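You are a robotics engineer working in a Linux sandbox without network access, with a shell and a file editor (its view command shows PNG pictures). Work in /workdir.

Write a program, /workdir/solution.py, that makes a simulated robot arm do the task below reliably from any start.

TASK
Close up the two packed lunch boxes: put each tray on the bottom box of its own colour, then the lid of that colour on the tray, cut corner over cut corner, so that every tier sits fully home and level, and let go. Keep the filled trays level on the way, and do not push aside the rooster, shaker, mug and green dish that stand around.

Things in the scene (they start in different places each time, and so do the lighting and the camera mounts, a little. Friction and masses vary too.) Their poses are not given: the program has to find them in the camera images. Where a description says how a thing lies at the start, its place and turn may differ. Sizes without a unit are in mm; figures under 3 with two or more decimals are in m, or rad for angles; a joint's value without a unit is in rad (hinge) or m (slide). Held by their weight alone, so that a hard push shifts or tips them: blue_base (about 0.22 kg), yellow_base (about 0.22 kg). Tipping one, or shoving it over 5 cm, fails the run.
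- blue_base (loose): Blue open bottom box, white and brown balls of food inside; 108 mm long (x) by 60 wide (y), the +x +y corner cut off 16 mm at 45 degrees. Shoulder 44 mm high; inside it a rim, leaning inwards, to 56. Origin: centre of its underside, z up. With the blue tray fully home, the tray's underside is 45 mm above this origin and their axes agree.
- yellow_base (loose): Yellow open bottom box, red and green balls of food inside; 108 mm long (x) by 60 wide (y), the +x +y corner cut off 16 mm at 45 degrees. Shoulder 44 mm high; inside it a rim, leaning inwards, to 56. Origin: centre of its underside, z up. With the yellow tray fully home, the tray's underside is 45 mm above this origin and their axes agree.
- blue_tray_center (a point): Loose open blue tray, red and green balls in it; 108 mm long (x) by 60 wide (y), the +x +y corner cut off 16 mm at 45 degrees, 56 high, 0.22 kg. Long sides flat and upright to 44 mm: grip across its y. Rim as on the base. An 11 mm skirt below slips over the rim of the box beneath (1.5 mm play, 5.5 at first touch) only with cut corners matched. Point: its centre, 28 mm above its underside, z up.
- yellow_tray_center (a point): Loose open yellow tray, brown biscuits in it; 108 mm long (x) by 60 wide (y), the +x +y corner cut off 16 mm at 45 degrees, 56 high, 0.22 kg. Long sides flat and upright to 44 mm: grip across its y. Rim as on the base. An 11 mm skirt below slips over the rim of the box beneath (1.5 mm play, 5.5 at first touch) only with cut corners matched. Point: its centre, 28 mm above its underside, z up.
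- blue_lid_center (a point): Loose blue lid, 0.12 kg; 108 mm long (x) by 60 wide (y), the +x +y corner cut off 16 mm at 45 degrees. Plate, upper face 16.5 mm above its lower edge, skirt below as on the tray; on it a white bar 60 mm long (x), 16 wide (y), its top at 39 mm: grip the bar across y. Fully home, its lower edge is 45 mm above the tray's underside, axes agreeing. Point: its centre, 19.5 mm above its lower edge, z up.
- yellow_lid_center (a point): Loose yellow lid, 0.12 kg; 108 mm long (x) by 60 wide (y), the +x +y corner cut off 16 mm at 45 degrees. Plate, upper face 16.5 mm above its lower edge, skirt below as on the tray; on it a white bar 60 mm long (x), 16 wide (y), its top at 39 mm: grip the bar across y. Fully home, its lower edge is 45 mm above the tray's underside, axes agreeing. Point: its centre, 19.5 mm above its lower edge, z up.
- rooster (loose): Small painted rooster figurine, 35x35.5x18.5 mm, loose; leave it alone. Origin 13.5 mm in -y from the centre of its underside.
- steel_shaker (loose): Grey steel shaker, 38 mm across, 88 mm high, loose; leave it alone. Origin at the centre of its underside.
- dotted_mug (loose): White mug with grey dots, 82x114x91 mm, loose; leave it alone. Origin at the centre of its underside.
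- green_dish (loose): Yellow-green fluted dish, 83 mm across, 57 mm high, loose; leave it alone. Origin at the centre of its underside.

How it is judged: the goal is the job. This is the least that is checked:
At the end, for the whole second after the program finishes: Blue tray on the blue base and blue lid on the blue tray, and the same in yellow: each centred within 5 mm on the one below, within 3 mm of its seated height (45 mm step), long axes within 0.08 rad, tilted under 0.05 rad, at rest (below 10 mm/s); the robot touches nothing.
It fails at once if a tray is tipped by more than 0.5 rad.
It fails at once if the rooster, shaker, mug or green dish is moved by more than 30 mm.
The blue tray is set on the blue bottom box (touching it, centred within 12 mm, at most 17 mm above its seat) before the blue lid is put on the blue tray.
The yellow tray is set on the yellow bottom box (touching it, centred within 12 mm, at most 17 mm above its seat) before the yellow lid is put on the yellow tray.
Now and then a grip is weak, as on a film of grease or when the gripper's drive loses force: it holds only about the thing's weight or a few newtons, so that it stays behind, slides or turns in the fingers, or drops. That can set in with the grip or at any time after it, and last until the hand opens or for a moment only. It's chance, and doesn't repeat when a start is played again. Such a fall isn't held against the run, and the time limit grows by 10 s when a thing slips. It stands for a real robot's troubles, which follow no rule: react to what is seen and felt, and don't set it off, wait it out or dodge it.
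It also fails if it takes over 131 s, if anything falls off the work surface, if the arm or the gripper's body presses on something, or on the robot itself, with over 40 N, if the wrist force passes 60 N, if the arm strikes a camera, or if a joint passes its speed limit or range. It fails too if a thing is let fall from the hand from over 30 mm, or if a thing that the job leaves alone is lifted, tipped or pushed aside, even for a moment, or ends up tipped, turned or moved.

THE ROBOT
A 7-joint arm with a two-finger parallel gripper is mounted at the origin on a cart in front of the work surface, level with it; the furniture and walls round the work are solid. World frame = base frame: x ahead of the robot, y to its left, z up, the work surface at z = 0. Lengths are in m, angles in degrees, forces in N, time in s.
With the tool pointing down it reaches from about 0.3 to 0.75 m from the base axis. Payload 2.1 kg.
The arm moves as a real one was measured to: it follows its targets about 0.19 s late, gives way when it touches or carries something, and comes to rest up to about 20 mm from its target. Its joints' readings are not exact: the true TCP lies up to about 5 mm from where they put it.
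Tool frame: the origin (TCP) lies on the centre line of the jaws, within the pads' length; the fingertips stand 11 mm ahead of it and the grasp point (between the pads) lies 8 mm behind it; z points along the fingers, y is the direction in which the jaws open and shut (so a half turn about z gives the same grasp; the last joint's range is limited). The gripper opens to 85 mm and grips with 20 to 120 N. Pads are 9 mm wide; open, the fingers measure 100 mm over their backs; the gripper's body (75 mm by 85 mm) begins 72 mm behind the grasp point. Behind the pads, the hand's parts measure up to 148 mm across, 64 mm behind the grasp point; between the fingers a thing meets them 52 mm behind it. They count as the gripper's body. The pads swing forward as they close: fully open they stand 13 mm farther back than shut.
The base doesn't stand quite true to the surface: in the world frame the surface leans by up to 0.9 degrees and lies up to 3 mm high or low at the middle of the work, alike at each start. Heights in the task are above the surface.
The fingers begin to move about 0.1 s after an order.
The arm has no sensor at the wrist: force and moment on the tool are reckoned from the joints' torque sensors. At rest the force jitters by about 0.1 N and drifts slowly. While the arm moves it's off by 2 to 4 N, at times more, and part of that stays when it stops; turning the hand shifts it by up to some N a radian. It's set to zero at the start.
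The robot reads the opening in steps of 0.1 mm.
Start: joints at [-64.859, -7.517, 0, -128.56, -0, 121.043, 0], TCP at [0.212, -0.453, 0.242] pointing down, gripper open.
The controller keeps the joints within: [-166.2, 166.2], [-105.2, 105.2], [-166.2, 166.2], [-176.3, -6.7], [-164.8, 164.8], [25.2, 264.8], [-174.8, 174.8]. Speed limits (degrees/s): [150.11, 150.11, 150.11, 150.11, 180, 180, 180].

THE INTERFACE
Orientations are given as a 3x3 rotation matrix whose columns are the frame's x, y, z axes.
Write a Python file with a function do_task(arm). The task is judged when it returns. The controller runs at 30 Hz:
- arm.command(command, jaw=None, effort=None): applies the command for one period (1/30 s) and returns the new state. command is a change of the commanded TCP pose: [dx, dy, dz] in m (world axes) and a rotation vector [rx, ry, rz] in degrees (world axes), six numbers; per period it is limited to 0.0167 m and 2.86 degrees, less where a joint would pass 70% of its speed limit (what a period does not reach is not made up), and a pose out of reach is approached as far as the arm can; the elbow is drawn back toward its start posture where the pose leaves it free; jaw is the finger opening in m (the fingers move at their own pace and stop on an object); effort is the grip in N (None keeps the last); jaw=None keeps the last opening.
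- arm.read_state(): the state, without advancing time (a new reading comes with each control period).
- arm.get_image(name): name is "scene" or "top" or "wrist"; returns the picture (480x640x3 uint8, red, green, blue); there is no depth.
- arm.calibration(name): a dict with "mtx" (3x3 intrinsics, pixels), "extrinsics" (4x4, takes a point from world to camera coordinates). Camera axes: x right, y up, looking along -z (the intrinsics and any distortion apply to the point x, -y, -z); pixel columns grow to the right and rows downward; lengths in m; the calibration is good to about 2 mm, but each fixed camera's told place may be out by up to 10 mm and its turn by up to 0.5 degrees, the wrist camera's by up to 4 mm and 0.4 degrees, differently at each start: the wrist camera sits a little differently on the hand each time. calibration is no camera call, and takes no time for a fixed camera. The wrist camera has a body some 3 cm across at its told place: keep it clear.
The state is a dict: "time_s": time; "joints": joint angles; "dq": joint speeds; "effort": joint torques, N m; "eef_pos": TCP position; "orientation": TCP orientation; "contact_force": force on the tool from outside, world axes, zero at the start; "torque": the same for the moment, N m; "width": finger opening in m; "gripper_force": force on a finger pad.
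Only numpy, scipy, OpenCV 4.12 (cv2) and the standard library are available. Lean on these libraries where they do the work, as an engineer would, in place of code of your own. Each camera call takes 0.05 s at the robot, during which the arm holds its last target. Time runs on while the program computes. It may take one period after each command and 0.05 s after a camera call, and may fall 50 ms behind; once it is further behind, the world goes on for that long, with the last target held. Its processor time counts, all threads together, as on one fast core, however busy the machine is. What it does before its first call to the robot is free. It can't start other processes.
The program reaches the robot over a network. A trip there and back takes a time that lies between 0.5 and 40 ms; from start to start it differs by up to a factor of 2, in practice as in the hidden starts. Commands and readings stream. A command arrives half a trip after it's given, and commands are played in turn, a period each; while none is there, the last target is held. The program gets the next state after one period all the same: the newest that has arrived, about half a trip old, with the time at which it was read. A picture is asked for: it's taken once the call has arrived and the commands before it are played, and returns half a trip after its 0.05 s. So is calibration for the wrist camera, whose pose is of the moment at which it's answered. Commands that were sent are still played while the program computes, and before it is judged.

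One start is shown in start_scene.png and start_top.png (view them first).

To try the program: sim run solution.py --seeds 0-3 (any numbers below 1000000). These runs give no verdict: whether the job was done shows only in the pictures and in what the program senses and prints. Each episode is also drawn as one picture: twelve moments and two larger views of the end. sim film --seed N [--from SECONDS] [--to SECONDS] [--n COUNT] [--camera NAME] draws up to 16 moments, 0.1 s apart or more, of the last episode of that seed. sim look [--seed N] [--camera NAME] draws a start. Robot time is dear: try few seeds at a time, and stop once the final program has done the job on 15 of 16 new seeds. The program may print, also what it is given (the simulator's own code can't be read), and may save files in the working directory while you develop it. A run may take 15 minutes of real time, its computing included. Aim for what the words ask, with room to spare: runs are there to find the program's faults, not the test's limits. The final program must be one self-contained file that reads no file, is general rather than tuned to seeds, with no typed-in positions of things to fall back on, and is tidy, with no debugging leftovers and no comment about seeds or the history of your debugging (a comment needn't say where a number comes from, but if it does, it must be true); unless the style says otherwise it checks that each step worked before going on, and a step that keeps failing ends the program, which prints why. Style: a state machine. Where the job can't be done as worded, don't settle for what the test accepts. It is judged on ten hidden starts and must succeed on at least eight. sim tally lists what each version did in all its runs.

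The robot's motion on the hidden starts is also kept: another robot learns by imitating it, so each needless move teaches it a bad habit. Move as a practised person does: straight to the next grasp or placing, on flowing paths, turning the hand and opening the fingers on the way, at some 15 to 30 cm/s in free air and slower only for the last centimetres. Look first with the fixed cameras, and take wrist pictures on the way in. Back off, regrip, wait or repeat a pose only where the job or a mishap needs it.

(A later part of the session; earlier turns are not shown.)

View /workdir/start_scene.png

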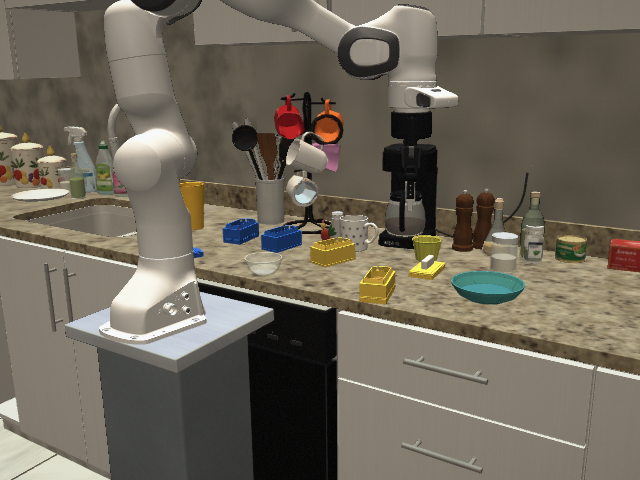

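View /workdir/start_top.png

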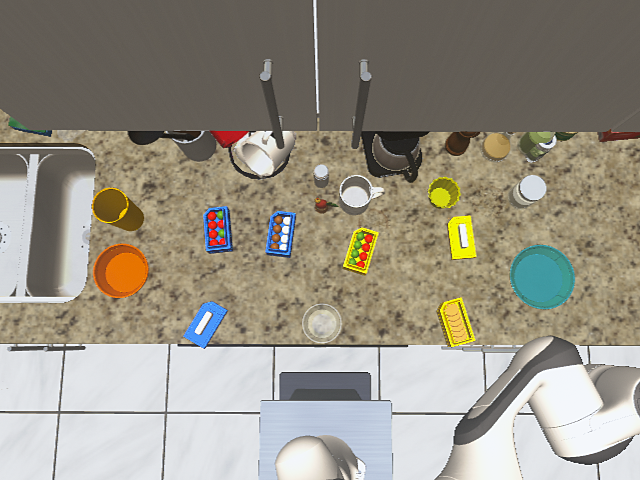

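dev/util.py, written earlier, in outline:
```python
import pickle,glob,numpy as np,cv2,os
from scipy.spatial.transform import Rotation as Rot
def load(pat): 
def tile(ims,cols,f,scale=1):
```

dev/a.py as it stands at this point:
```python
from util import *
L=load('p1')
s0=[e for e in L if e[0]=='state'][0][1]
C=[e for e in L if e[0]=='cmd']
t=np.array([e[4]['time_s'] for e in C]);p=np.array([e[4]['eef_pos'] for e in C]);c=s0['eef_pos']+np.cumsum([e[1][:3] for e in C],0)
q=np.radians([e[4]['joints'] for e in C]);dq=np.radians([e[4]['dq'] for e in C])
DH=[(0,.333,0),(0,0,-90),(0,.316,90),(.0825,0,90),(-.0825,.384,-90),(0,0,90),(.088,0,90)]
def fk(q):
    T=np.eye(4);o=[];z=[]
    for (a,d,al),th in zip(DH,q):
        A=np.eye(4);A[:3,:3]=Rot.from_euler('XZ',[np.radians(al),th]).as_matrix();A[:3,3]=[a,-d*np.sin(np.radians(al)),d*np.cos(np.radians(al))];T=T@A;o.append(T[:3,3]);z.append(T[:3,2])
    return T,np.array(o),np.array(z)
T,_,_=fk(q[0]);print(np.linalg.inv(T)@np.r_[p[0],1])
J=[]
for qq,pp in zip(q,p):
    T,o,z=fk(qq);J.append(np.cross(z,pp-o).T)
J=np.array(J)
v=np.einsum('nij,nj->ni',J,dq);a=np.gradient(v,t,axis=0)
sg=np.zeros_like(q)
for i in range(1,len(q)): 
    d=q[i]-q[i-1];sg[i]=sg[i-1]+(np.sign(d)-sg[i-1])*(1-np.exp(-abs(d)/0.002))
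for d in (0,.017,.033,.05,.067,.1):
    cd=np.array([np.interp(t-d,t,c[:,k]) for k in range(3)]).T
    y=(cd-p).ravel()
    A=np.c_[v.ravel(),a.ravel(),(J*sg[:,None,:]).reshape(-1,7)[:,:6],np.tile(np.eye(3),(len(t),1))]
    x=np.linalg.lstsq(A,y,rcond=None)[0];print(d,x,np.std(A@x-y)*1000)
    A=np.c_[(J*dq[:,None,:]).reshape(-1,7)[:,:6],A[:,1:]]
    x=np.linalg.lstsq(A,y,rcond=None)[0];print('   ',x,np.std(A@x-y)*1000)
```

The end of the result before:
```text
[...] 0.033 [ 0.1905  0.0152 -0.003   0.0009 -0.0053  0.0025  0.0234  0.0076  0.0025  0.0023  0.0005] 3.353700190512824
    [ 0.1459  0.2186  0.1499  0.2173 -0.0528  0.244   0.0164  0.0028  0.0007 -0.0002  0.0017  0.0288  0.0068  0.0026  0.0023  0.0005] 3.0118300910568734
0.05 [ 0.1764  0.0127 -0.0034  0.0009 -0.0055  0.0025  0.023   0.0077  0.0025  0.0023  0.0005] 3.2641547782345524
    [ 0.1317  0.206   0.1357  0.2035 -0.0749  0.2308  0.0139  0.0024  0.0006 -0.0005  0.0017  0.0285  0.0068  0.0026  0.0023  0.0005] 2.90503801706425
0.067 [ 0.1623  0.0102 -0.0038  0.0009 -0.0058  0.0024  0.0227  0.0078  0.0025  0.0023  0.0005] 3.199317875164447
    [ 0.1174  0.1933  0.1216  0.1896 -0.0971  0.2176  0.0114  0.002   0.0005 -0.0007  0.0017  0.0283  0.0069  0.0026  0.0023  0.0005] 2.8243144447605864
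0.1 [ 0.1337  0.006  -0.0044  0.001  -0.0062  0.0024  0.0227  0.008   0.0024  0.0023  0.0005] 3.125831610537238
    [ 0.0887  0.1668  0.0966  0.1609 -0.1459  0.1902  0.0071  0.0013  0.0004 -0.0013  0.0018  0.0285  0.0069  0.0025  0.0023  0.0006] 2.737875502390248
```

```bash
cd /workdir; cat > solution.py <<'E'
"""Close two lunch boxes: tray on base, lid on tray, in blue and in yellow.

The top camera finds the six parts and the clutter. On the way in to each grasp and
each placing the wrist camera fits the parts' edges, so that the carried part is
steered onto the one below by what one camera sees of both. The hand follows a sum of
smooth, overlapping strokes, and a PI loop takes out the arm's friction and sag.
`Job` is the state machine.

Poses are 4x4 matrices with z up. The hand frame is the tool frame turned half round
its x axis, so a hand that points straight down has no roll or pitch. Units: m, rad, s, N.
"""
import itertools
from dataclasses import dataclass
from typing import Optional

import cv2
import numpy as np
from scipy.optimize import least_squares
from scipy.spatial.transform import Rotation

# Parts
HALF_LENGTH, HALF_WIDTH, CUT = 0.054, 0.030, 0.016
SHOULDER, RIM_TOP, RIM_INSET = 0.044, 0.056, 0.0085
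PLATE_TOP, BAR_TOP, BAR_WIDTH = 0.0165, 0.039, 0.016
STEP = 0.045                # from one tier's underside to the next one's
CLUTTER_HEIGHT = 0.092      # the mug is the tallest thing that stands among the parts
COLOURS = ("blue", "yellow")
WORK_CENTRE, WORK_HALF_SIZE = np.array([0.47, 0.0]), np.array([0.23, 0.47])

# Robot
PERIOD = 1 / 30
MAX_SHIFT, MAX_TURN = 0.0165, np.radians(2.8)   # per period
DELAY, LAG = 0.11, 0.14     # the arm answers a command after a dead time, then with a lag
GAIN_P, GAIN_I = 0.6, 3.5
SHUTTER = 0.05
FINGERTIP = 0.011
FULLY_OPEN = 0.085
GRIP_FORCE = 60.0
FLIP = np.diag([1.0, -1.0, -1.0, 1.0])

# Motion
SPEED, TURN_RATE = 0.29, np.radians(72)         # at the peak of a stroke
CLEARANCE = 0.015
GATE = RIM_TOP - STEP + 0.009                   # height over the seat at which the slow part begins
SEAT_FORCE, BUMP_FORCE = 6.0, 18.0
MAX_TRIES = 4
TIME_LIMIT = 125.0


# ------------------------------------------------------------------ geometry

def matrix(x=0.0, y=0.0, z=0.0, yaw=0.0, pitch=0.0, roll=0.0):
    pose = np.eye(4)
    pose[:3, :3] = Rotation.from_euler("ZYX", [yaw, pitch, roll]).as_matrix()
    pose[:3, 3] = x, y, z
    return pose


def vector(pose):
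    """x, y, z, yaw, pitch, roll."""
    return np.r_[pose[:3, 3], Rotation.from_matrix(pose[:3, :3]).as_euler("ZYX")]


def levelled(pose):
    return matrix(*vector(pose)[:4])


def tilt(pose):
    return np.arccos(np.clip(pose[2, 2], -1, 1))


def wrap(angle):
    return (angle + np.pi) % (2 * np.pi) - np.pi


def apply(pose, points):
    return points @ pose[:3, :3].T + pose[:3, 3]


def outline(z, inset=0.0):
    """The five corners of a part's cross-section, anticlockwise."""
    a, b, c = HALF_LENGTH - inset, HALF_WIDTH - inset, CUT - 0.586 * inset
    return np.array([[-a, -b, z], [a, -b, z], [a, b - c, z], [a - c, b, z], [-a, b, z]])


@dataclass(eq=False)
class Part:
    colour: str
    kind: str                           # "base", "tray" or "lid"
    pose: np.ndarray                    # centre of the underside
    below: Optional["Part"] = None      # what it is seated on
    seen_close: bool = False
    tries: int = 0

    def __str__(self):
        return f"{self.colour} {self.kind}"

    @property
    def height(self):
        return BAR_TOP if self.kind == "lid" else RIM_TOP

    @property
    def grip_width(self):
        return BAR_WIDTH if self.kind == "lid" else 2 * HALF_WIDTH

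    @property
    def grip_height(self):
        """The TCP's height over the underside in a good grip."""
        return PLATE_TOP + FINGERTIP + 0.005 if self.kind == "lid" else FINGERTIP + 0.011

    @property
    def open_width(self):
        return min(FULLY_OPEN, self.grip_width + 0.030)

    @property
    def tier(self):
        return 0 if self.below is None else self.below.tier + 1

    def corners(self):
        """Corners of the coloured body, with the tiers under it. The first five bound its top face."""
        foot = outline(-STEP * self.tier)
        if self.kind == "lid":
            return np.vstack([outline(PLATE_TOP), foot])
        return np.vstack([outline(SHOULDER), foot, outline(RIM_TOP, RIM_INSET)])

    def top_points(self):
        """Points that cover the part, at the height of its top."""
        grid = np.mgrid[-1:1:7j, -1:1:4j].reshape(2, -1).T * [HALF_LENGTH, HALF_WIDTH]
        return apply(self.pose, np.c_[grid, np.full(len(grid), self.height)])


# -------------------------------------------------------------------- vision

def tint(rgb, colour):
    """How much of `colour` white-balanced pixels hold: as an amount, and as a score from 0 to 1."""
    r, g, b = rgb[..., 0], rgb[..., 1], rgb[..., 2]
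    if colour == "blue":
        level, excess, low, high = b, b - np.maximum(r, g), 0.35, 0.5
    else:
        level = np.minimum(r, g)
        excess, low, high = level - b, 0.14, 0.30
    return excess, np.clip((excess / (level + 0.08) - low) / (high - low), 0, 1)


class View:
    """A picture with its camera. Colours are read relative to the counter's."""

    def __init__(self, image, mtx, camera_pose):
        self.image = image
        self.eye = camera_pose[:3, 3]
        self.projection = mtx @ (FLIP @ np.linalg.inv(camera_pose))[:3]
        self.clear = np.full(image.shape[:2], 255, np.uint8)
        grid = np.mgrid[-0.6:0.6:40j, -1:1:80j].reshape(2, -1).T * WORK_HALF_SIZE + WORK_CENTRE
        pixels = self.project(np.c_[grid, np.zeros(len(grid))])[None]
        counter = self.read(image, pixels)[self.read(self.clear, pixels) == 255]
        counter = counter if len(counter) > 50 else image[::16, ::16].reshape(-1, 3)
        counter = counter[counter.max(axis=1) > 30].astype(np.float32)
        level = counter.mean(axis=1, keepdims=True)
        self.balance = 1 / (np.median(counter / level, axis=0) * np.median(level))

    @staticmethod
    def read(image, pixels):
        return cv2.remap(image, pixels.astype(np.float32), None, cv2.INTER_LINEAR)

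    def project(self, points):
        h = points @ self.projection[:, :3].T + self.projection[:, 3]
        return h[..., :2] / np.maximum(h[..., 2:], 1e-3)

    def sample(self, pixels):
        """Balanced colours at a 2-D array of pixels, and whether each is in clear view."""
        return self.read(self.image, pixels) * self.balance, self.read(self.clear, pixels) == 255

    def hide(self, points, margin=0):
        """Ignore what lies behind the convex hull of these points."""
        hull = cv2.convexHull(self.project(points).astype(np.int32))
        cv2.fillConvexPoly(self.clear, hull, 0)
        if margin:
            cv2.polylines(self.clear, [hull], True, 0, 2 * margin)

    def onto_plane(self, points, z):
        """Where the lines of sight through points meet a level plane."""
        rays = points - self.eye
        return (self.eye + rays * ((z - self.eye[2]) / rays[:, 2:]))[:, :2]

    def plan(self, corner, shape, cell, z):
        """The picture laid on a level plane: columns along x and rows along y from `corner`."""
        to_world = np.array([[cell, 0, corner[0]], [0, cell, corner[1]], [0, 0, z], [0, 0, 1]])
        rgb, clear = (cv2.warpPerspective(layer, self.projection @ to_world, tuple(map(int, shape)),
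                                          flags=cv2.INTER_LINEAR | cv2.WARP_INVERSE_MAP)
                      for layer in (self.image, self.clear))
        return rgb * self.balance, clear == 255


def search(view, part, pose, reach, turns=(0.0,), count=1, cell=0.002):
    """Poses at which the part's silhouette best matches its colour, best first.

    They differ from `pose` by a level shift of at most `reach` and by one of `turns`.
    """
    centre, z = pose[:2, 3], pose[2, 3] + part.height / 2
    poses = [matrix(*pose[:3, 3], turn) @ matrix(*-pose[:3, 3]) @ pose for turn in turns]
    shapes = [(view.onto_plane(apply(p, part.corners()), z) - centre) / cell for p in poses]
    band = round(0.005 / cell)
    radius = int(np.abs(shapes).max()) + band + 1
    half = (np.ones(2) * reach / cell).astype(int)
    rgb, clear = view.plan(centre - (half + radius) * cell, 2 * (half + radius) + 1, cell, z)
    evidence = ((2 * tint(rgb, part.colour)[1] - 1) * clear).astype(np.float32)
    brush = cv2.getStructuringElement(cv2.MORPH_ELLIPSE, (2 * band + 1,) * 2)
    scores = []
    for shape in shapes:
        body = np.zeros((2 * radius + 1,) * 2, np.float32)
        cv2.fillConvexPoly(body, cv2.convexHull(np.rint(shape + radius).astype(np.int32)), 1)
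        template = 2 * body - cv2.erode(body, brush) - cv2.dilate(body, brush)
        scores.append(cv2.matchTemplate(evidence, template / np.abs(template).sum(), cv2.TM_CCORR))
    best, which = np.max(scores, axis=0), np.argmax(scores, axis=0)
    found = []
    for _ in range(count):
        _, score, _, (i, j) = cv2.minMaxLoc(best)
        if score < 0.12:
            break
        found.append(matrix(*(np.array([i, j]) - half) * cell) @ poses[which[j, i]])
        cv2.circle(best, (i, j), int(0.045 / cell), -1, -1)
    return found


@dataclass
class Fit:
    pose: np.ndarray
    support: float      # share of the silhouette in view that lies on an edge of the part's colour
    length: float       # how much of the silhouette does, in m
    error: float        # mean distance of the silhouette from those edges, in pixels, capped

    @property
    def good(self):
        return self.support > 0.6 and self.length > 0.04


def edge_samples(view, part, pose):
    """Points on the part's silhouette and on the creases round its top face.

    Returns them in the part's frame, with their outward normals in the picture and a crease flag.
    """
    corners = part.corners()
    pixels = view.project(apply(pose, corners))
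    hull = cv2.convexHull(pixels.astype(np.float32), returnPoints=False).ravel()
    edges = [(a, b, False) for a, b in zip(hull, np.roll(hull, -1))]
    eye = apply(np.linalg.inv(pose), view.eye)
    for a in range(5):
        b = (a + 1) % 5
        wall = np.cross(corners[b] - corners[a], [0, 0, 1])
        middle = (corners[a] + corners[b]) / 2
        if wall @ (eye - middle) > 0:
            shown = view.project(apply(pose, np.array([middle, middle * [1, 1, 0]])))
            side = pixels[b] - pixels[a]
            if abs((shown[1] - shown[0]) @ [side[1], -side[0]]) > 5 * np.linalg.norm(side):
                edges.append((a, b, True))
    points, normals, creases = [], [], []
    for a, b, crease in edges:
        side = pixels[b] - pixels[a]
        n = int(np.linalg.norm(corners[b] - corners[a]) / 0.003)
        if n < 2 or np.linalg.norm(side) < 4:
            continue
        normal = np.array([side[1], -side[0]]) / np.linalg.norm(side)
        normal *= np.sign(normal @ (pixels[a] - pixels[:5].mean(axis=0)))
        points.append(np.linspace(corners[a], corners[b], n + 2)[1:-1])
        normals.append(np.tile(normal, (n, 1)))
        creases.append(np.full(n, crease))
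    return np.vstack(points), np.vstack(normals), np.concatenate(creases)


def find_edges(view, colour, pixels, normals, creases, reach, blur):
    """Look along each normal for the edge: a drop of colour, or of brightness at a crease.

    Returns its offset in pixels, whether one was found, and whether the spot is in clear view.
    """
    steps = np.arange(-reach - blur, reach + blur + 1)
    rgb, clear = view.sample(pixels[:, None] + steps[:, None] * normals[:, None])
    amount, score = tint(rgb, colour)
    brightness = rgb.sum(axis=2)
    inner, outer = np.s_[:, :-2 * blur], np.s_[:, 2 * blur:]
    shade = (brightness[inner] - brightness[outer]) / (brightness[inner] + 0.1)
    drop = np.where(creases[:, None], 2.5 * shade * score[inner] * score[outer], score[inner] - score[outer])
    drop = drop * (clear[inner] & clear[outer])
    peak = np.argmax(cv2.blur(drop, (2 * blur - 1, 1)) * (1 - 0.2 * np.abs(steps[blur:-blur]) / reach), axis=1)
    rows = np.arange(len(pixels))
    signal = np.where(creases[:, None], brightness, amount)[rows[:, None], peak[:, None] + np.arange(2 * blur + 1)]
    inside = np.clip((signal - signal[:, -1:]) / np.maximum(signal[:, :1] - signal[:, -1:], 1e-3), 0, 1)
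    offset = steps[peak] + inside.sum(axis=1) - 0.5
    return offset, drop[rows, peak] > 0.5, clear[:, reach] & clear[:, reach + 2 * blur]


def refine(view, part, pose, spread, reaches=(10, 5, 3), blur=3):
    """Fit the part's edges to the picture, starting from `pose`.

    `spread` says how far the pose may be out: along the part's axes, then about them.
    """
    def moved(scaled):
        change = np.eye(4)
        change[:3, 3] = scaled[:3] * spread[:3]
        change[:3, :3] = cv2.Rodrigues(scaled[3:] * spread[3:])[0]
        return pose @ change

    def misfit(scaled, points, normals, goals, weights):
        gaps = ((view.project(apply(moved(scaled), points)) - goals) * normals).sum(axis=1)
        return np.r_[weights * gaps / np.sqrt(1 + np.abs(gaps)), scaled]

    scaled = np.zeros(6)
    for reach in reaches:
        points, normals, creases = edge_samples(view, part, moved(scaled))
        pixels = view.project(apply(moved(scaled), points))
        offset, found, clear = find_edges(view, part.colour, pixels, normals, creases, reach, blur)
        goals = pixels + offset[:, None] * normals
        weights = np.where(points[:, 2] < -0.001, 0.3, 0.7)     # lower tiers have a little play
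        scaled = least_squares(misfit, scaled, method="lm", ftol=1e-3, xtol=1e-3,
                               args=(points[found], normals[found], goals[found], weights[found])).x
    gaps = np.abs(((view.project(apply(moved(scaled), points)) - goals) * normals).sum(axis=1))
    gaps = np.where(found, gaps, np.inf)[clear & ~creases]
    if not len(gaps):
        return Fit(pose, 0.0, 0.0, 2.0)
    return Fit(moved(scaled), np.mean(gaps < 2), 0.003 * np.sum(gaps < 2), np.minimum(gaps, 2).mean())


def spread_of(along, across, up, lean_deg, turn_deg):
    return np.r_[along, across, up, np.radians([lean_deg, lean_deg, turn_deg])]


def kind_of(view, colour, pose):
    """Tell base, tray and lid apart by the food in them."""
    grid = np.mgrid[-0.038:0.038:30j, -0.016:0.016:14j, 0.025:0.025:1j].reshape(3, -1).T
    rgb = view.sample(view.project(apply(pose, grid))[None])[0][0]
    r, g, _ = rgb.T
    red, brown = np.mean(r > 2.6 * g), np.mean((r > 1.18 * g) & (r < 2.6 * g))
    if red > 0.15:
        return "tray" if colour == "blue" else "base"
    if brown > 0.08:
        return "base" if colour == "blue" else "tray"
    return "lid"


def find_parts(view):
    """The parts that a picture from the top camera shows on the counter, by colour and kind."""
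    best = {}
    for colour in COLOURS:
        probe = Part(colour, "tray", matrix(*WORK_CENTRE))
        turns = np.radians(np.arange(-90, 90, 7.5))
        for pose in search(view, probe, probe.pose, WORK_HALF_SIZE, turns, count=5, cell=0.0025):
            part = Part(colour, kind_of(view, colour, pose), pose)
            fits = [refine(view, part, pose @ matrix(yaw=turn), spread_of(0.02, 0.02, 0.001, 0.1, 15), (4, 3, 2), 2)
                    for turn in (0, np.pi)]
            fit = min(fits, key=lambda f: f.error)
            part.pose, key = fit.pose, (colour, part.kind)
            if fit.good and (key not in best or fit.error < best[key][0]):
                best[key] = fit.error, part
    return {key: part for key, (_, part) in best.items()}


def find_clutter(view, parts):
    """Points over whatever else stands on the counter: it is paler or more colourful than the stone."""
    cell, corner = 0.003, WORK_CENTRE - WORK_HALF_SIZE
    for part in parts:
        view.hide(apply(part.pose, part.corners()), margin=3)
    rgb, clear = view.plan(corner, 2 * WORK_HALF_SIZE / cell, cell, 0.0)
    smooth = cv2.blur(rgb, (3, 3))
    odd = (np.ptp(smooth, axis=2) > 0.3 * smooth.max(axis=2) + 0.05) | (smooth[..., 2] > 1.55)
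    spots = corner + np.argwhere((odd & clear).T[::2, ::2]) * 2 * cell
    on_counter = np.c_[spots, np.zeros(len(spots))]
    spots = np.vstack([view.onto_plane(on_counter, z) for z in (CLUTTER_HEIGHT / 3, CLUTTER_HEIGHT)])
    spots = np.unique(np.round(spots / 0.01), axis=0) * 0.01
    return np.c_[spots, np.full(len(spots), CLUTTER_HEIGHT)]
E
cat > dev/ttop.py <<'E'
from util import *
import sys,time; sys.path.insert(0,'/workdir')
import solution as S
cv2.setNumThreads(1)
d=pickle.load(open(sorted(glob.glob('data/p0_*'))[0],'rb'));c=d['top'][1]
ims=[]
orig=S.refine;E=[]
def rf(*a,**k):
    f=orig(*a,**k);E.append(f);return f
S.refine=rf
for s in range(24):
    im=cv2.imread(f'data/look/top_{s}.png')[...,::-1].copy()
    t=time.time();E.clear()
    v=S.View(im,c['mtx'],np.linalg.inv(c['extrinsics']));P=S.find_parts(v);t1=time.time();cl=S.find_clutter(v,P.values())
    print(s,len(P),'%.2f %.2f'%(t1-t,time.time()-t1),len(cl),' '.join('%.2f/%.2f'%(E[i].error,E[i+1].error) for i in range(0,len(E),2)),[round(np.degrees(S.vector(p.pose)[3])) for p in P.values()])
    o=cv2.resize(im,None,fx=2,fy=2)
    for p in P.values():
        px=v.project(S.apply(p.pose,p.corners()[:5]))*2+.5
        cv2.polylines(o,[px.astype(np.int32)],True,(255,0,255),1);cv2.putText(o,p.kind,tuple(px[0].astype(int)),0,.6,(255,255,255),2)
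    for q in v.project(cl)*2: cv2.circle(o,tuple(q.astype(int)),1,(0,255,255),-1)
    ims.append(o[270:750,260:1060])
tile(ims[:12],3,'a.png',.8);tile(ims[12:],3,'b.png',.8)
E
python3 dev/ttop.py
```

```text
0 6 0.25 0.01 434 0.36/0.55 0.23/0.46 0.41/0.63 1.38/1.29 1.37/1.41 0.48/0.70 0.48/0.65 0.28/0.45 1.45/1.44 1.42/1.48 [-21, 7, 26, 8, 14, -31]
1 6 0.27 0.01 588 0.46/0.66 0.30/0.44 0.42/0.58 1.49/1.49 1.41/1.39 0.52/0.69 0.41/0.60 0.37/0.67 1.59/1.65 1.32/1.36 [18, -5, -25, 43, -4, 17]
2 6 0.23 0.01 611 0.71/0.75 0.60/0.73 0.64/0.76 1.50/1.54 1.39/1.46 0.63/0.73 0.40/0.47 0.49/0.65 1.51/1.44 1.52/1.62 [4, -16, 34, 0, -18, -19]
3 6 0.27 0.01 599 0.67/0.79 0.42/0.63 0.53/0.69 1.47/1.56 1.48/1.42 0.56/0.84 0.51/0.63 0.79/0.86 1.41/1.44 1.45/1.47 [3, -5, -20, -41, -14, 35]
4 6 0.43 0.01 311 0.48/0.99 0.46/0.62 0.52/0.69 1.43/1.38 1.43/1.44 0.26/0.48 0.50/0.65 0.44/0.59 1.28/1.32 1.43/1.41 [-6, -16, 30, -12, 3, 10]
5 6 0.49 0.01 575 0.72/1.15 0.74/0.82 0.48/0.61 1.51/1.47 1.30/1.45 0.96/1.00 0.70/0.77 0.79/0.88 1.57/1.57 1.51/1.59 [-3, -3, -9, 2, -19, 13]
6 6 0.45 0.01 617 0.75/0.88 0.76/0.87 0.92/1.03 1.49/1.50 1.54/1.50 0.40/0.60 0.70/0.79 0.63/0.81 1.59/1.69 1.54/1.46 [-36, -8, -21, -9, 16, 11]
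7 6 0.46 0.01 623 0.31/0.45 0.26/0.59 0.18/0.43 1.32/1.52 1.36/1.31 0.39/0.50 0.39/0.57 0.27/1.06 1.33/1.36 1.53/1.44 [-11, -4, 23, 13, -40, -17]
8 6 0.44 0.01 445 0.53/0.65 0.38/0.48 0.68/0.78 1.48/1.51 1.44/1.31 0.73/0.73 0.41/0.58 0.70/0.76 1.58/1.57 1.48/1.46 [12, -25, -25, 176, 32, -45]
9 6 0.46 0.01 602 0.51/0.84 0.66/0.80 0.77/0.87 1.49/1.41 1.40/1.54 0.40/0.55 0.58/0.74 0.73/0.84 1.45/1.47 1.41/1.45 [-41, 10, -29, 15, -30, 30]
10 6 0.46 0.01 576 0.74/0.82 0.57/0.79 0.78/0.87 1.46/1.45 1.43/1.46 0.73/0.82 0.66/0.94 0.79/0.86 1.43/1.48 1.37/1.43 [-14, -3, -19, 14, -14, 5]
11 6 0.46 0.01 332 0.42/0.59 0.26/0.44 0.47/0.65 1.36/1.33 1.36/1.40 0.28/0.47 0.38/0.57 0.23/0.43 1.43/1.44 1.29/1.31 [-21, 17, 16, -17, -15, 19]
12 6 0.47 0.01 549 0.46/0.62 0.89/0.97 0.56/0.74 1.38/1.29 1.39/1.43 0.83/0.82 0.64/0.70 0.79/0.88 1.53/1.59 1.37/1.23 [-30, -1, -15, 163, 21, -43]
13 6 0.29 0.01 645 0.68/0.77 0.38/0.54 0.17/0.37 1.47/1.41 1.36/1.44 0.58/0.68 0.53/0.69 0.32/0.66 1.45/1.45 1.51/1.57 [-2, -10, -33, -20, 10, -17]
14 6 0.29 0.01 313 0.45/0.67 0.24/0.49 0.26/0.45 1.47/1.49 1.41/1.38 0.16/0.42 0.37/0.54 0.50/0.67 1.37/1.35 1.41/1.53 [14, -7, 13, 7, 9, 20]
15 6 0.30 0.01 476 0.48/0.59 0.45/0.62 0.57/0.71 1.32/1.42 1.47/1.35 0.25/0.41 0.30/0.56 0.22/0.43 1.45/1.48 1.42/1.36 [-19, 0, 5, -6, 18, -11]
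16 6 0.32 0.01 611 0.75/1.11 0.73/0.84 0.67/0.78 1.50/1.52 1.62/1.69 0.72/0.78 0.37/0.55 0.87/0.94 1.45/1.51 1.54/1.59 [-16, -7, 10, 45, 13, -32]
17 6 0.31 0.01 549 0.57/0.69 0.72/0.80 0.44/0.60 1.35/1.41 1.40/1.29 0.42/0.67 0.52/0.71 0.52/0.68 1.56/1.60 1.48/1.51 [2, -29, -6, -21, 5, 30]
18 6 0.31 0.01 595 0.81/0.90 0.34/0.49 0.79/0.88 1.47/1.40 1.55/1.55 0.75/1.09 0.64/0.72 0.70/0.81 1.34/1.41 1.35/1.32 [23, -17, 15, -23, 2, 37]
19 6 0.33 0.01 535 0.86/1.03 1.00/1.09 0.60/0.71 1.52/1.46 1.61/1.58 0.74/0.83 0.78/1.05 0.89/0.94 1.65/1.51 1.51/1.59 [-13, -7, -18, 2, -36, 24]
20 6 0.32 0.01 581 0.45/0.54 0.41/0.58 0.75/0.85 1.40/1.49 1.41/1.34 0.30/0.49 0.79/0.90 0.45/0.62 1.58/1.64 1.57/1.51 [1, -25, 22, 20, 11, 5]
21 6 0.33 0.01 433 0.96/1.01 0.87/1.01 0.69/0.79 1.54/1.53 1.49/1.48 0.87/0.97 0.75/0.81 0.84/0.91 1.46/1.45 1.49/1.40 [-19, 26, -21, -14, -18, 6]
22 6 0.29 0.01 443 0.64/0.69 0.66/0.82 0.89/0.96 1.26/1.40 1.47/1.51 0.57/0.58 0.82/0.88 0.80/0.92 1.51/1.48 1.30/1.37 [-3, 4, -7, 11, 7, 2]
23 6 0.36 0.01 636 0.53/0.82 0.76/0.81 0.77/0.87 1.54/1.55 1.50/1.44 0.39/0.56 0.71/0.79 0.55/0.64 1.43/1.61 1.55/1.60 [-24, -18, 7, -14, 34, -32]
```

View /workdir/pics/a.png

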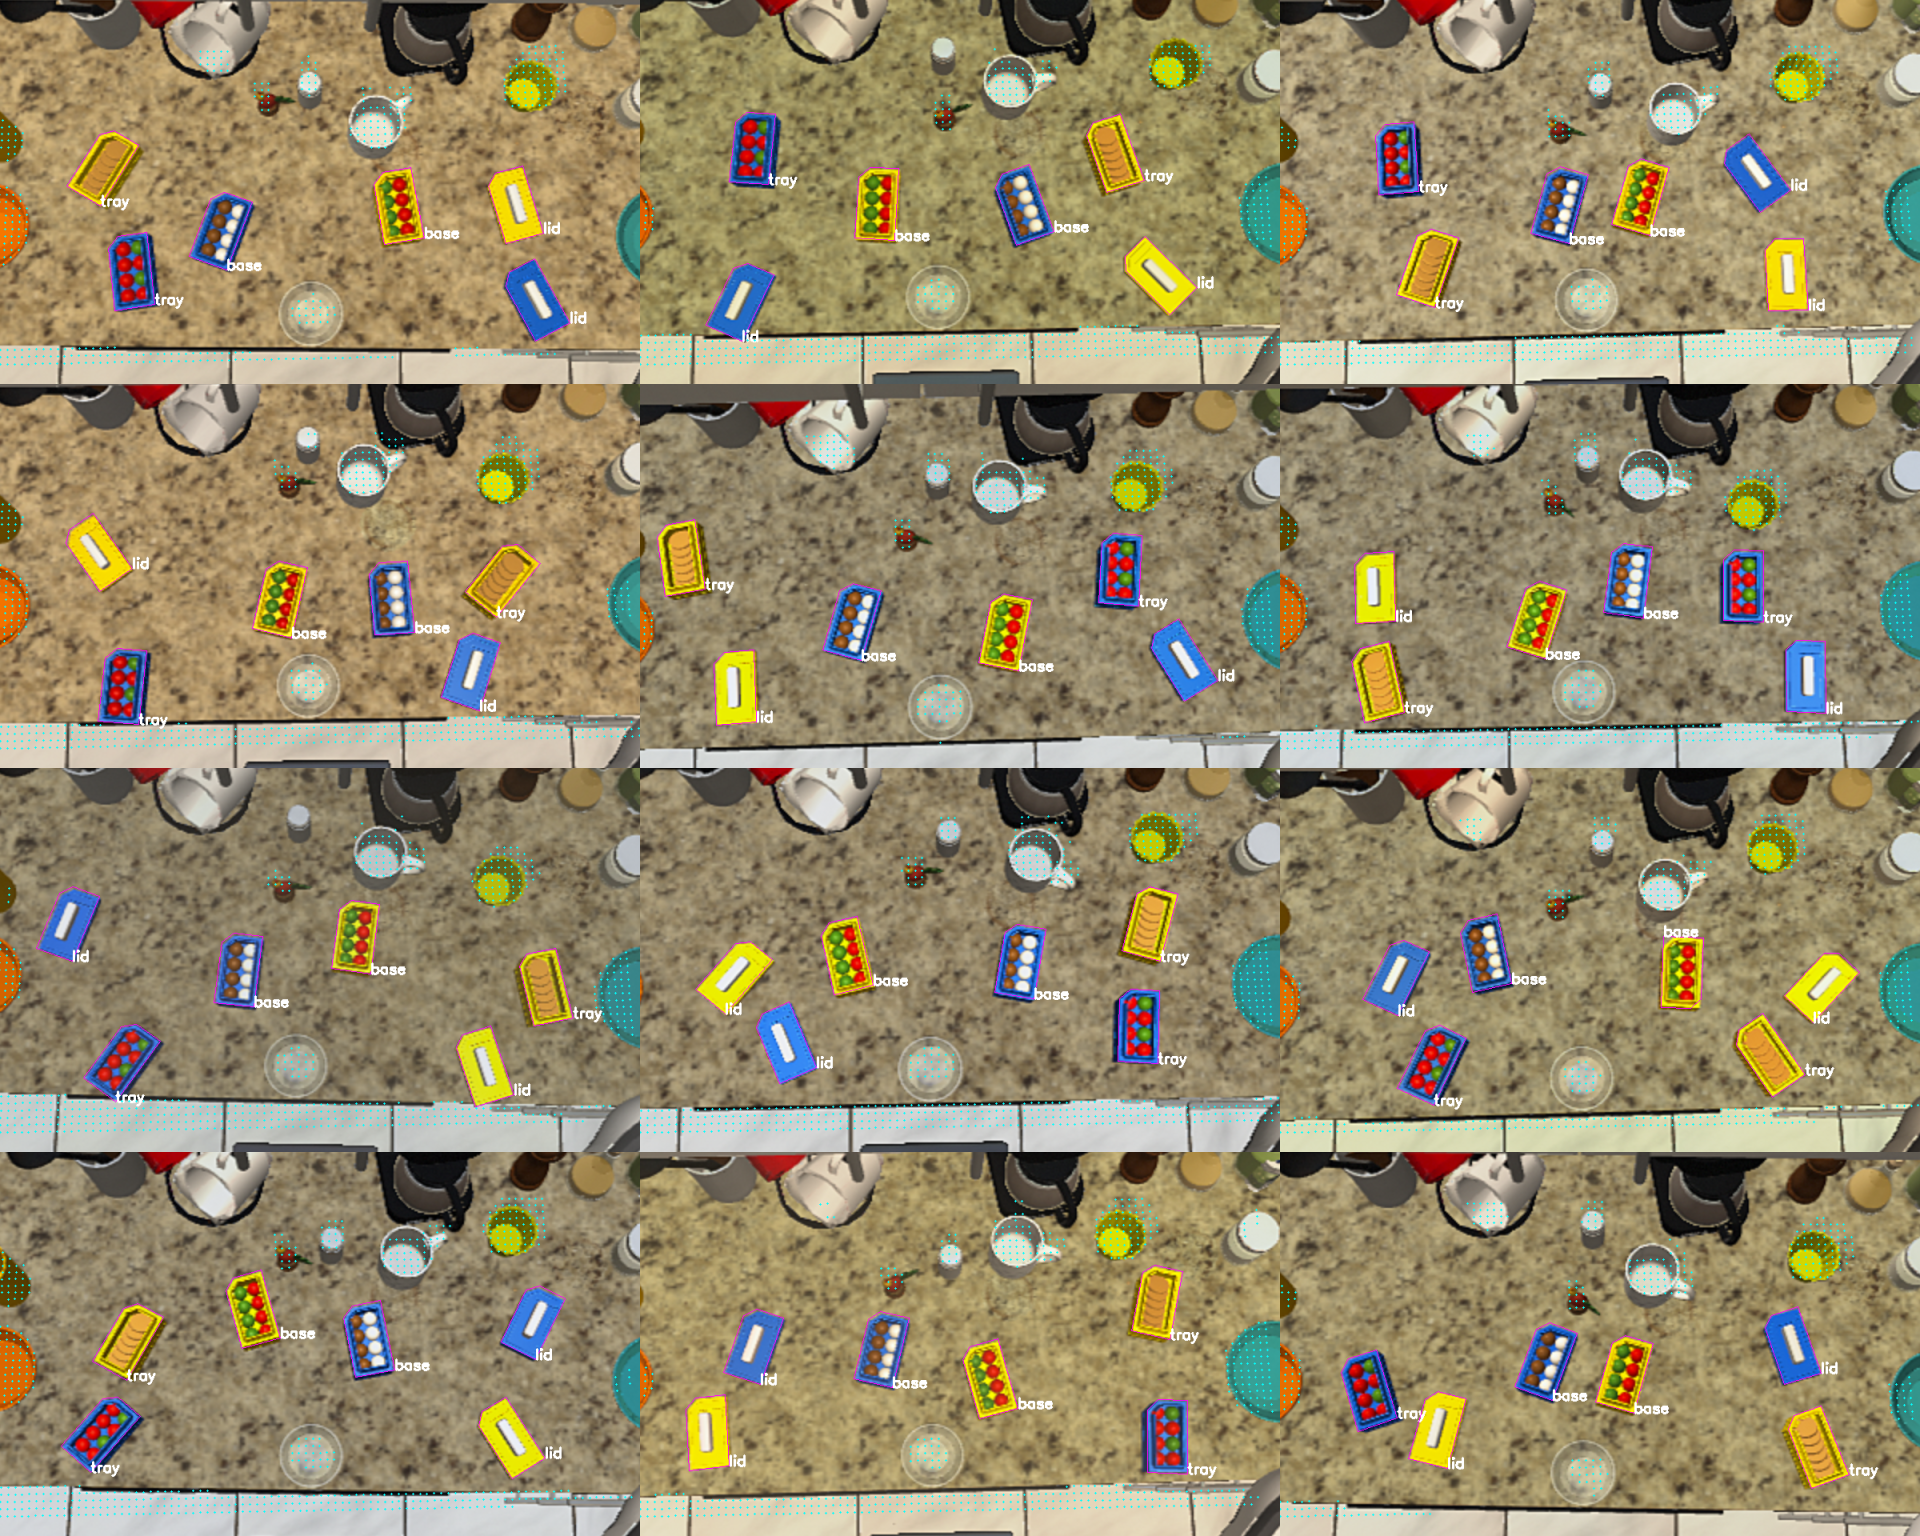

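```bash
cd /workdir; cat > dev/a.py <<'E'
from util import *
import sys,time; sys.path.insert(0,'/workdir')
import solution as S
cv2.setNumThreads(1)
for f in sorted(glob.glob('data/p0_*')):
    d=pickle.load(open(f,'rb'));c=d['top'][1]
    v=S.View(d['top'][0],c['mtx'],np.linalg.inv(c['extrinsics']));P=S.find_parts(v)
    for p in P.values():
        fs=[S.refine(v,p,p.pose@S.matrix(yaw=t),S.spread_of(.02,.02,.1,.1,15),(4,3,2),2) for t in (0,np.pi)]
        print(p,S.vector(fs[0].pose),[round(f.error,2) for f in fs])
L=load('p1')
c=L[0][2];v=S.View(L[1][2],c['mtx'],np.linalg.inv(c['extrinsics']));P=S.find_parts(v)
def hand(s):
    T=np.eye(4);T[:3,:3]=s['orientation'];T[:3,3]=s['eef_pos'];return T@S.FLIP
cw=L[2][2];mount=np.linalg.inv(hand(L[2][3]))@np.linalg.inv(cw['extrinsics'])
St=[e[4] for e in L if e[0] in('cmd','img')];ts=np.array([s['time_s'] for s in St]);V=np.array([S.vector(hand(s)) for s in St])
ims=[];out={}
for k,e in enumerate([e for e in L if e[0]=='img' and e[1]=='wrist']):
    t=e[4]['time_s']-.05
    H=S.matrix(*[np.interp(t,ts,V[:,j]) for j in range(6)]);vy=(np.interp(t+.02,ts,V[:,1])-np.interp(t-.02,ts,V[:,1]))/.04
    t0=time.time();v=S.View(e[2],cw['mtx'],H@mount);tv=time.time()-t0
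    o=e[2].copy()
    for p in P.values():
        u=v.project(p.pose[:3,3]);
        if not(0<u[0]<640 and 0<u[1]<480): continue
        t0=time.time();r=S.search(v,p,p.pose,.03)
        if not r: continue
        t1=time.time();f=S.refine(v,p,r[0],S.spread_of(.01,.01,.01,1,4));t2=time.time()
        x=S.vector(f.pose);out.setdefault(str(p),[]).append('%d %s %s sup %.2f len %.2f err %.2f vy %.2f u %d  t %.3f %.3f %.3f'%(k,np.round(x[:3]*1000,1),np.round(np.degrees(x[3:]),2),f.support,f.length,f.error,vy,u[0],tv,t1-t0,t2-t1))
        pts,n,cr=S.edge_samples(v,p,f.pose)
        for q,c_ in zip(v.project(S.apply(f.pose,pts)),cr): cv2.circle(o,tuple(np.rint(q).astype(int)),1,(0,255,0) if c_ else (255,0,255),-1)
    ims.append(o)
for k in out: print(k);print('\n'.join(out[k]))
tile([ims[i] for i in (2,4,5,8,11,13)],3,'a.png')
E
python3 dev/a.py
```

View /workdir/pics/a.png

```text
blue base [ 0.4663 -0.1104 -0.0257  0.322   0.     -0.0004] [np.float64(0.33), np.float64(0.47)]
blue tray [ 0.5632  0.3058 -0.029  -0.0875 -0.0001 -0.    ] [np.float64(0.24), np.float64(0.41)]
blue lid [ 0.3297  0.3257 -0.0254 -0.4344 -0.      0.    ] [np.float64(0.23), np.float64(0.46)]
yellow lid [ 0.3557 -0.32   -0.0337  0.7542 -0.     -0.    ] [np.float64(0.25), np.float64(0.48)]
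yellow base [ 0.4722  0.1138 -0.0289 -0.0645 -0.0001  0.0001] [np.float64(0.14), np.float64(0.42)]
yellow tray [ 0.5439 -0.2528 -0.0226  0.2913 -0.0001 -0.0001] [np.float64(0.2), np.float64(0.62)]
blue base [ 0.4686  0.1494 -0.0224 -0.3388  0.      0.0003] [np.float64(0.26), np.float64(0.48)]
blue tray [ 0.4036  0.2827 -0.0124  0.1451 -0.0001  0.    ] [np.float64(0.17), np.float64(0.42)]
blue lid [ 0.362  -0.3348 -0.0159  0.4787 -0.     -0.    ] [np.float64(0.26), np.float64(0.49)]
yellow base [ 0.5058 -0.1241 -0.026   0.1622 -0.     -0.0003] [np.float64(0.22), np.float64(0.41)]
yellow lid [ 0.5105 -0.3098 -0.0192  0.256   0.      0.    ] [np.float64(0.27), np.float64(0.45)]
yellow tray [ 0.5642  0.3303 -0.0077 -0.5197  0.      0.0001] [np.float64(0.13), np.float64(0.31)]
yellow lid
0 [ 362.  -331.9   -3.6] [42.8  -0.42 -0.24] sup 1.00 len 0.35 err 0.27 vy 0.00 u 540  t 0.001 0.002 0.013
1 [ 366.2 -330.2    1.8] [42.86 -0.55 -0.49] sup 1.00 len 0.35 err 0.49 vy 0.00 u 268  t 0.001 0.002 0.012
2 [ 366.1 -329.6    3. ] [42.45  0.34 -1.43] sup 1.00 len 0.35 err 0.24 vy -0.00 u 257  t 0.001 0.002 0.012
blue base
3 [ 473.8 -125.5    2.7] [17.39  0.06 -0.82] sup 1.00 len 0.39 err 0.14 vy 0.00 u 518  t 0.001 0.002 0.014
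4 [ 473.7 -125.     3.1] [17.38 -0.06 -0.58] sup 1.00 len 0.27 err 0.21 vy -0.00 u 563  t 0.001 0.002 0.014
5 [ 474.  -127.1    3.4] [17.38 -0.15 -2.1 ] sup 1.00 len 0.41 err 0.38 vy -0.00 u 295  t 0.001 0.002 0.014
6 [ 473.6 -126.3    3.7] [17.38 -0.08 -1.08] sup 1.00 len 0.41 err 0.40 vy 0.05 u 287  t 0.001 0.002 0.013
7 [ 474.1 -126.2    3.2] [17.43 -0.31 -0.96] sup 1.00 len 0.41 err 0.25 vy 0.13 u 250  t 0.001 0.002 0.014
8 [ 473.2 -126.4    4.1] [17.73 -0.61 -1.21] sup 0.95 len 0.38 err 0.30 vy 0.19 u 180  t 0.001 0.002 0.012
9 [ 472.6 -127.     5. ] [17.72 -0.42 -1.76] sup 0.67 len 0.20 err 0.81 vy 0.19 u 98  t 0.001 0.003 0.011
10 [ 465.5 -137.    -5.3] [17.77 -0.12 -0.66] sup 0.60 len 0.09 err 1.05 vy 0.15 u 31  t 0.001 0.002 0.014
yellow tray
3 [ 549.3 -268.6    6.5] [16.12 -0.2  -1.07] sup 1.00 len 0.41 err 0.20 vy 0.00 u 282  t 0.001 0.002 0.014
4 [ 549.7 -268.1    6.3] [16.23 -0.28 -1.14] sup 1.00 len 0.41 err 0.18 vy -0.00 u 276  t 0.001 0.002 0.015
5 [ 551.  -270.6    3.8] [16.63 -0.51 -0.93] sup 0.77 len 0.13 err 0.62 vy -0.00 u 76  t 0.001 0.002 0.013
6 [ 551.  -270.5    3.8] [16.62 -0.42 -0.96] sup 0.76 len 0.13 err 0.66 vy 0.05 u 70  t 0.001 0.002 0.014
7 [ 528.6 -281.4   -1.8] [16.33 -0.01 -0.26] sup 0.41 len 0.06 err 1.22 vy 0.13 u 39  t 0.001 0.002 0.013
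yellow base
7 [480.8  93.8   1.6] [-4.23 -0.38  0.25] sup 1.00 len 0.24 err 0.20 vy 0.13 u 621  t 0.001 0.002 0.013
8 [480.6  93.5   0.8] [-4.28 -0.49 -0.36] sup 1.00 len 0.43 err 0.29 vy 0.19 u 552  t 0.001 0.002 0.012
9 [479.8  92.9   1.7] [-4.22 -0.43 -0.73] sup 0.92 len 0.37 err 0.35 vy 0.19 u 463  t 0.001 0.002 0.013
10 [479.3  93.    2.2] [-4.24 -0.48 -0.44] sup 0.96 len 0.39 err 0.27 vy 0.15 u 383  t 0.001 0.002 0.012
11 [478.7  91.9   2.1] [-4.32 -0.56 -1.9 ] sup 1.00 len 0.41 err 0.30 vy 0.00 u 299  t 0.001 0.002 0.014
blue tray
11 [571.5 282.8  -1.8] [-5.42 -0.81 -0.25] sup 1.00 len 0.22 err 0.17 vy 0.00 u 637  t 0.001 0.002 0.012
12 [568.4 281.6   0.7] [-5.32 -0.9  -1.08] sup 1.00 len 0.41 err 0.31 vy -0.00 u 291  t 0.001 0.002 0.015
blue lid
13 [339.4 302.7  -4. ] [-25.71  -0.47  -0.3 ] sup 1.00 len 0.35 err 0.23 vy 0.00 u 302  t 0.001 0.002 0.014
14 [338.8 303.   -3.9] [-25.63  -0.76  -0.61] sup 1.00 len 0.35 err 0.24 vy -0.00 u 286  t 0.001 0.002 0.012
15 [338.5 303.7  -2.7] [-25.69  -0.59  -0.54] sup 1.00 len 0.35 err 0.15 vy -0.00 u 300  t 0.001 0.002 0.012
16 [338.5 304.   -2.5] [-25.72  -0.46  -0.22] sup 1.00 len 0.35 err 0.11 vy 0.00 u 306  t 0.001 0.002 0.012
17 [339.  303.9  -2.5] [-25.82  -0.1   -0.39] sup 1.00 len 0.34 err 0.15 vy 0.00 u 311  t 0.001 0.002 0.011
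18 [339.  303.9  -2.5] [-25.82  -0.11  -0.38] sup 0.96 len 0.32 err 0.22 vy 0.00 u 311  t 0.001 0.002 0.011
19 [339.  303.9  -2.5] [-25.77   0.02  -0.32] sup 0.90 len 0.30 err 0.33 vy 0.00 u 311  t 0.001 0.002 0.011
20 [339.  303.9  -2.5] [-25.81  -0.12  -0.38] sup 1.00 len 0.34 err 0.14 vy 0.00 u 311  t 0.001 0.002 0.012
```

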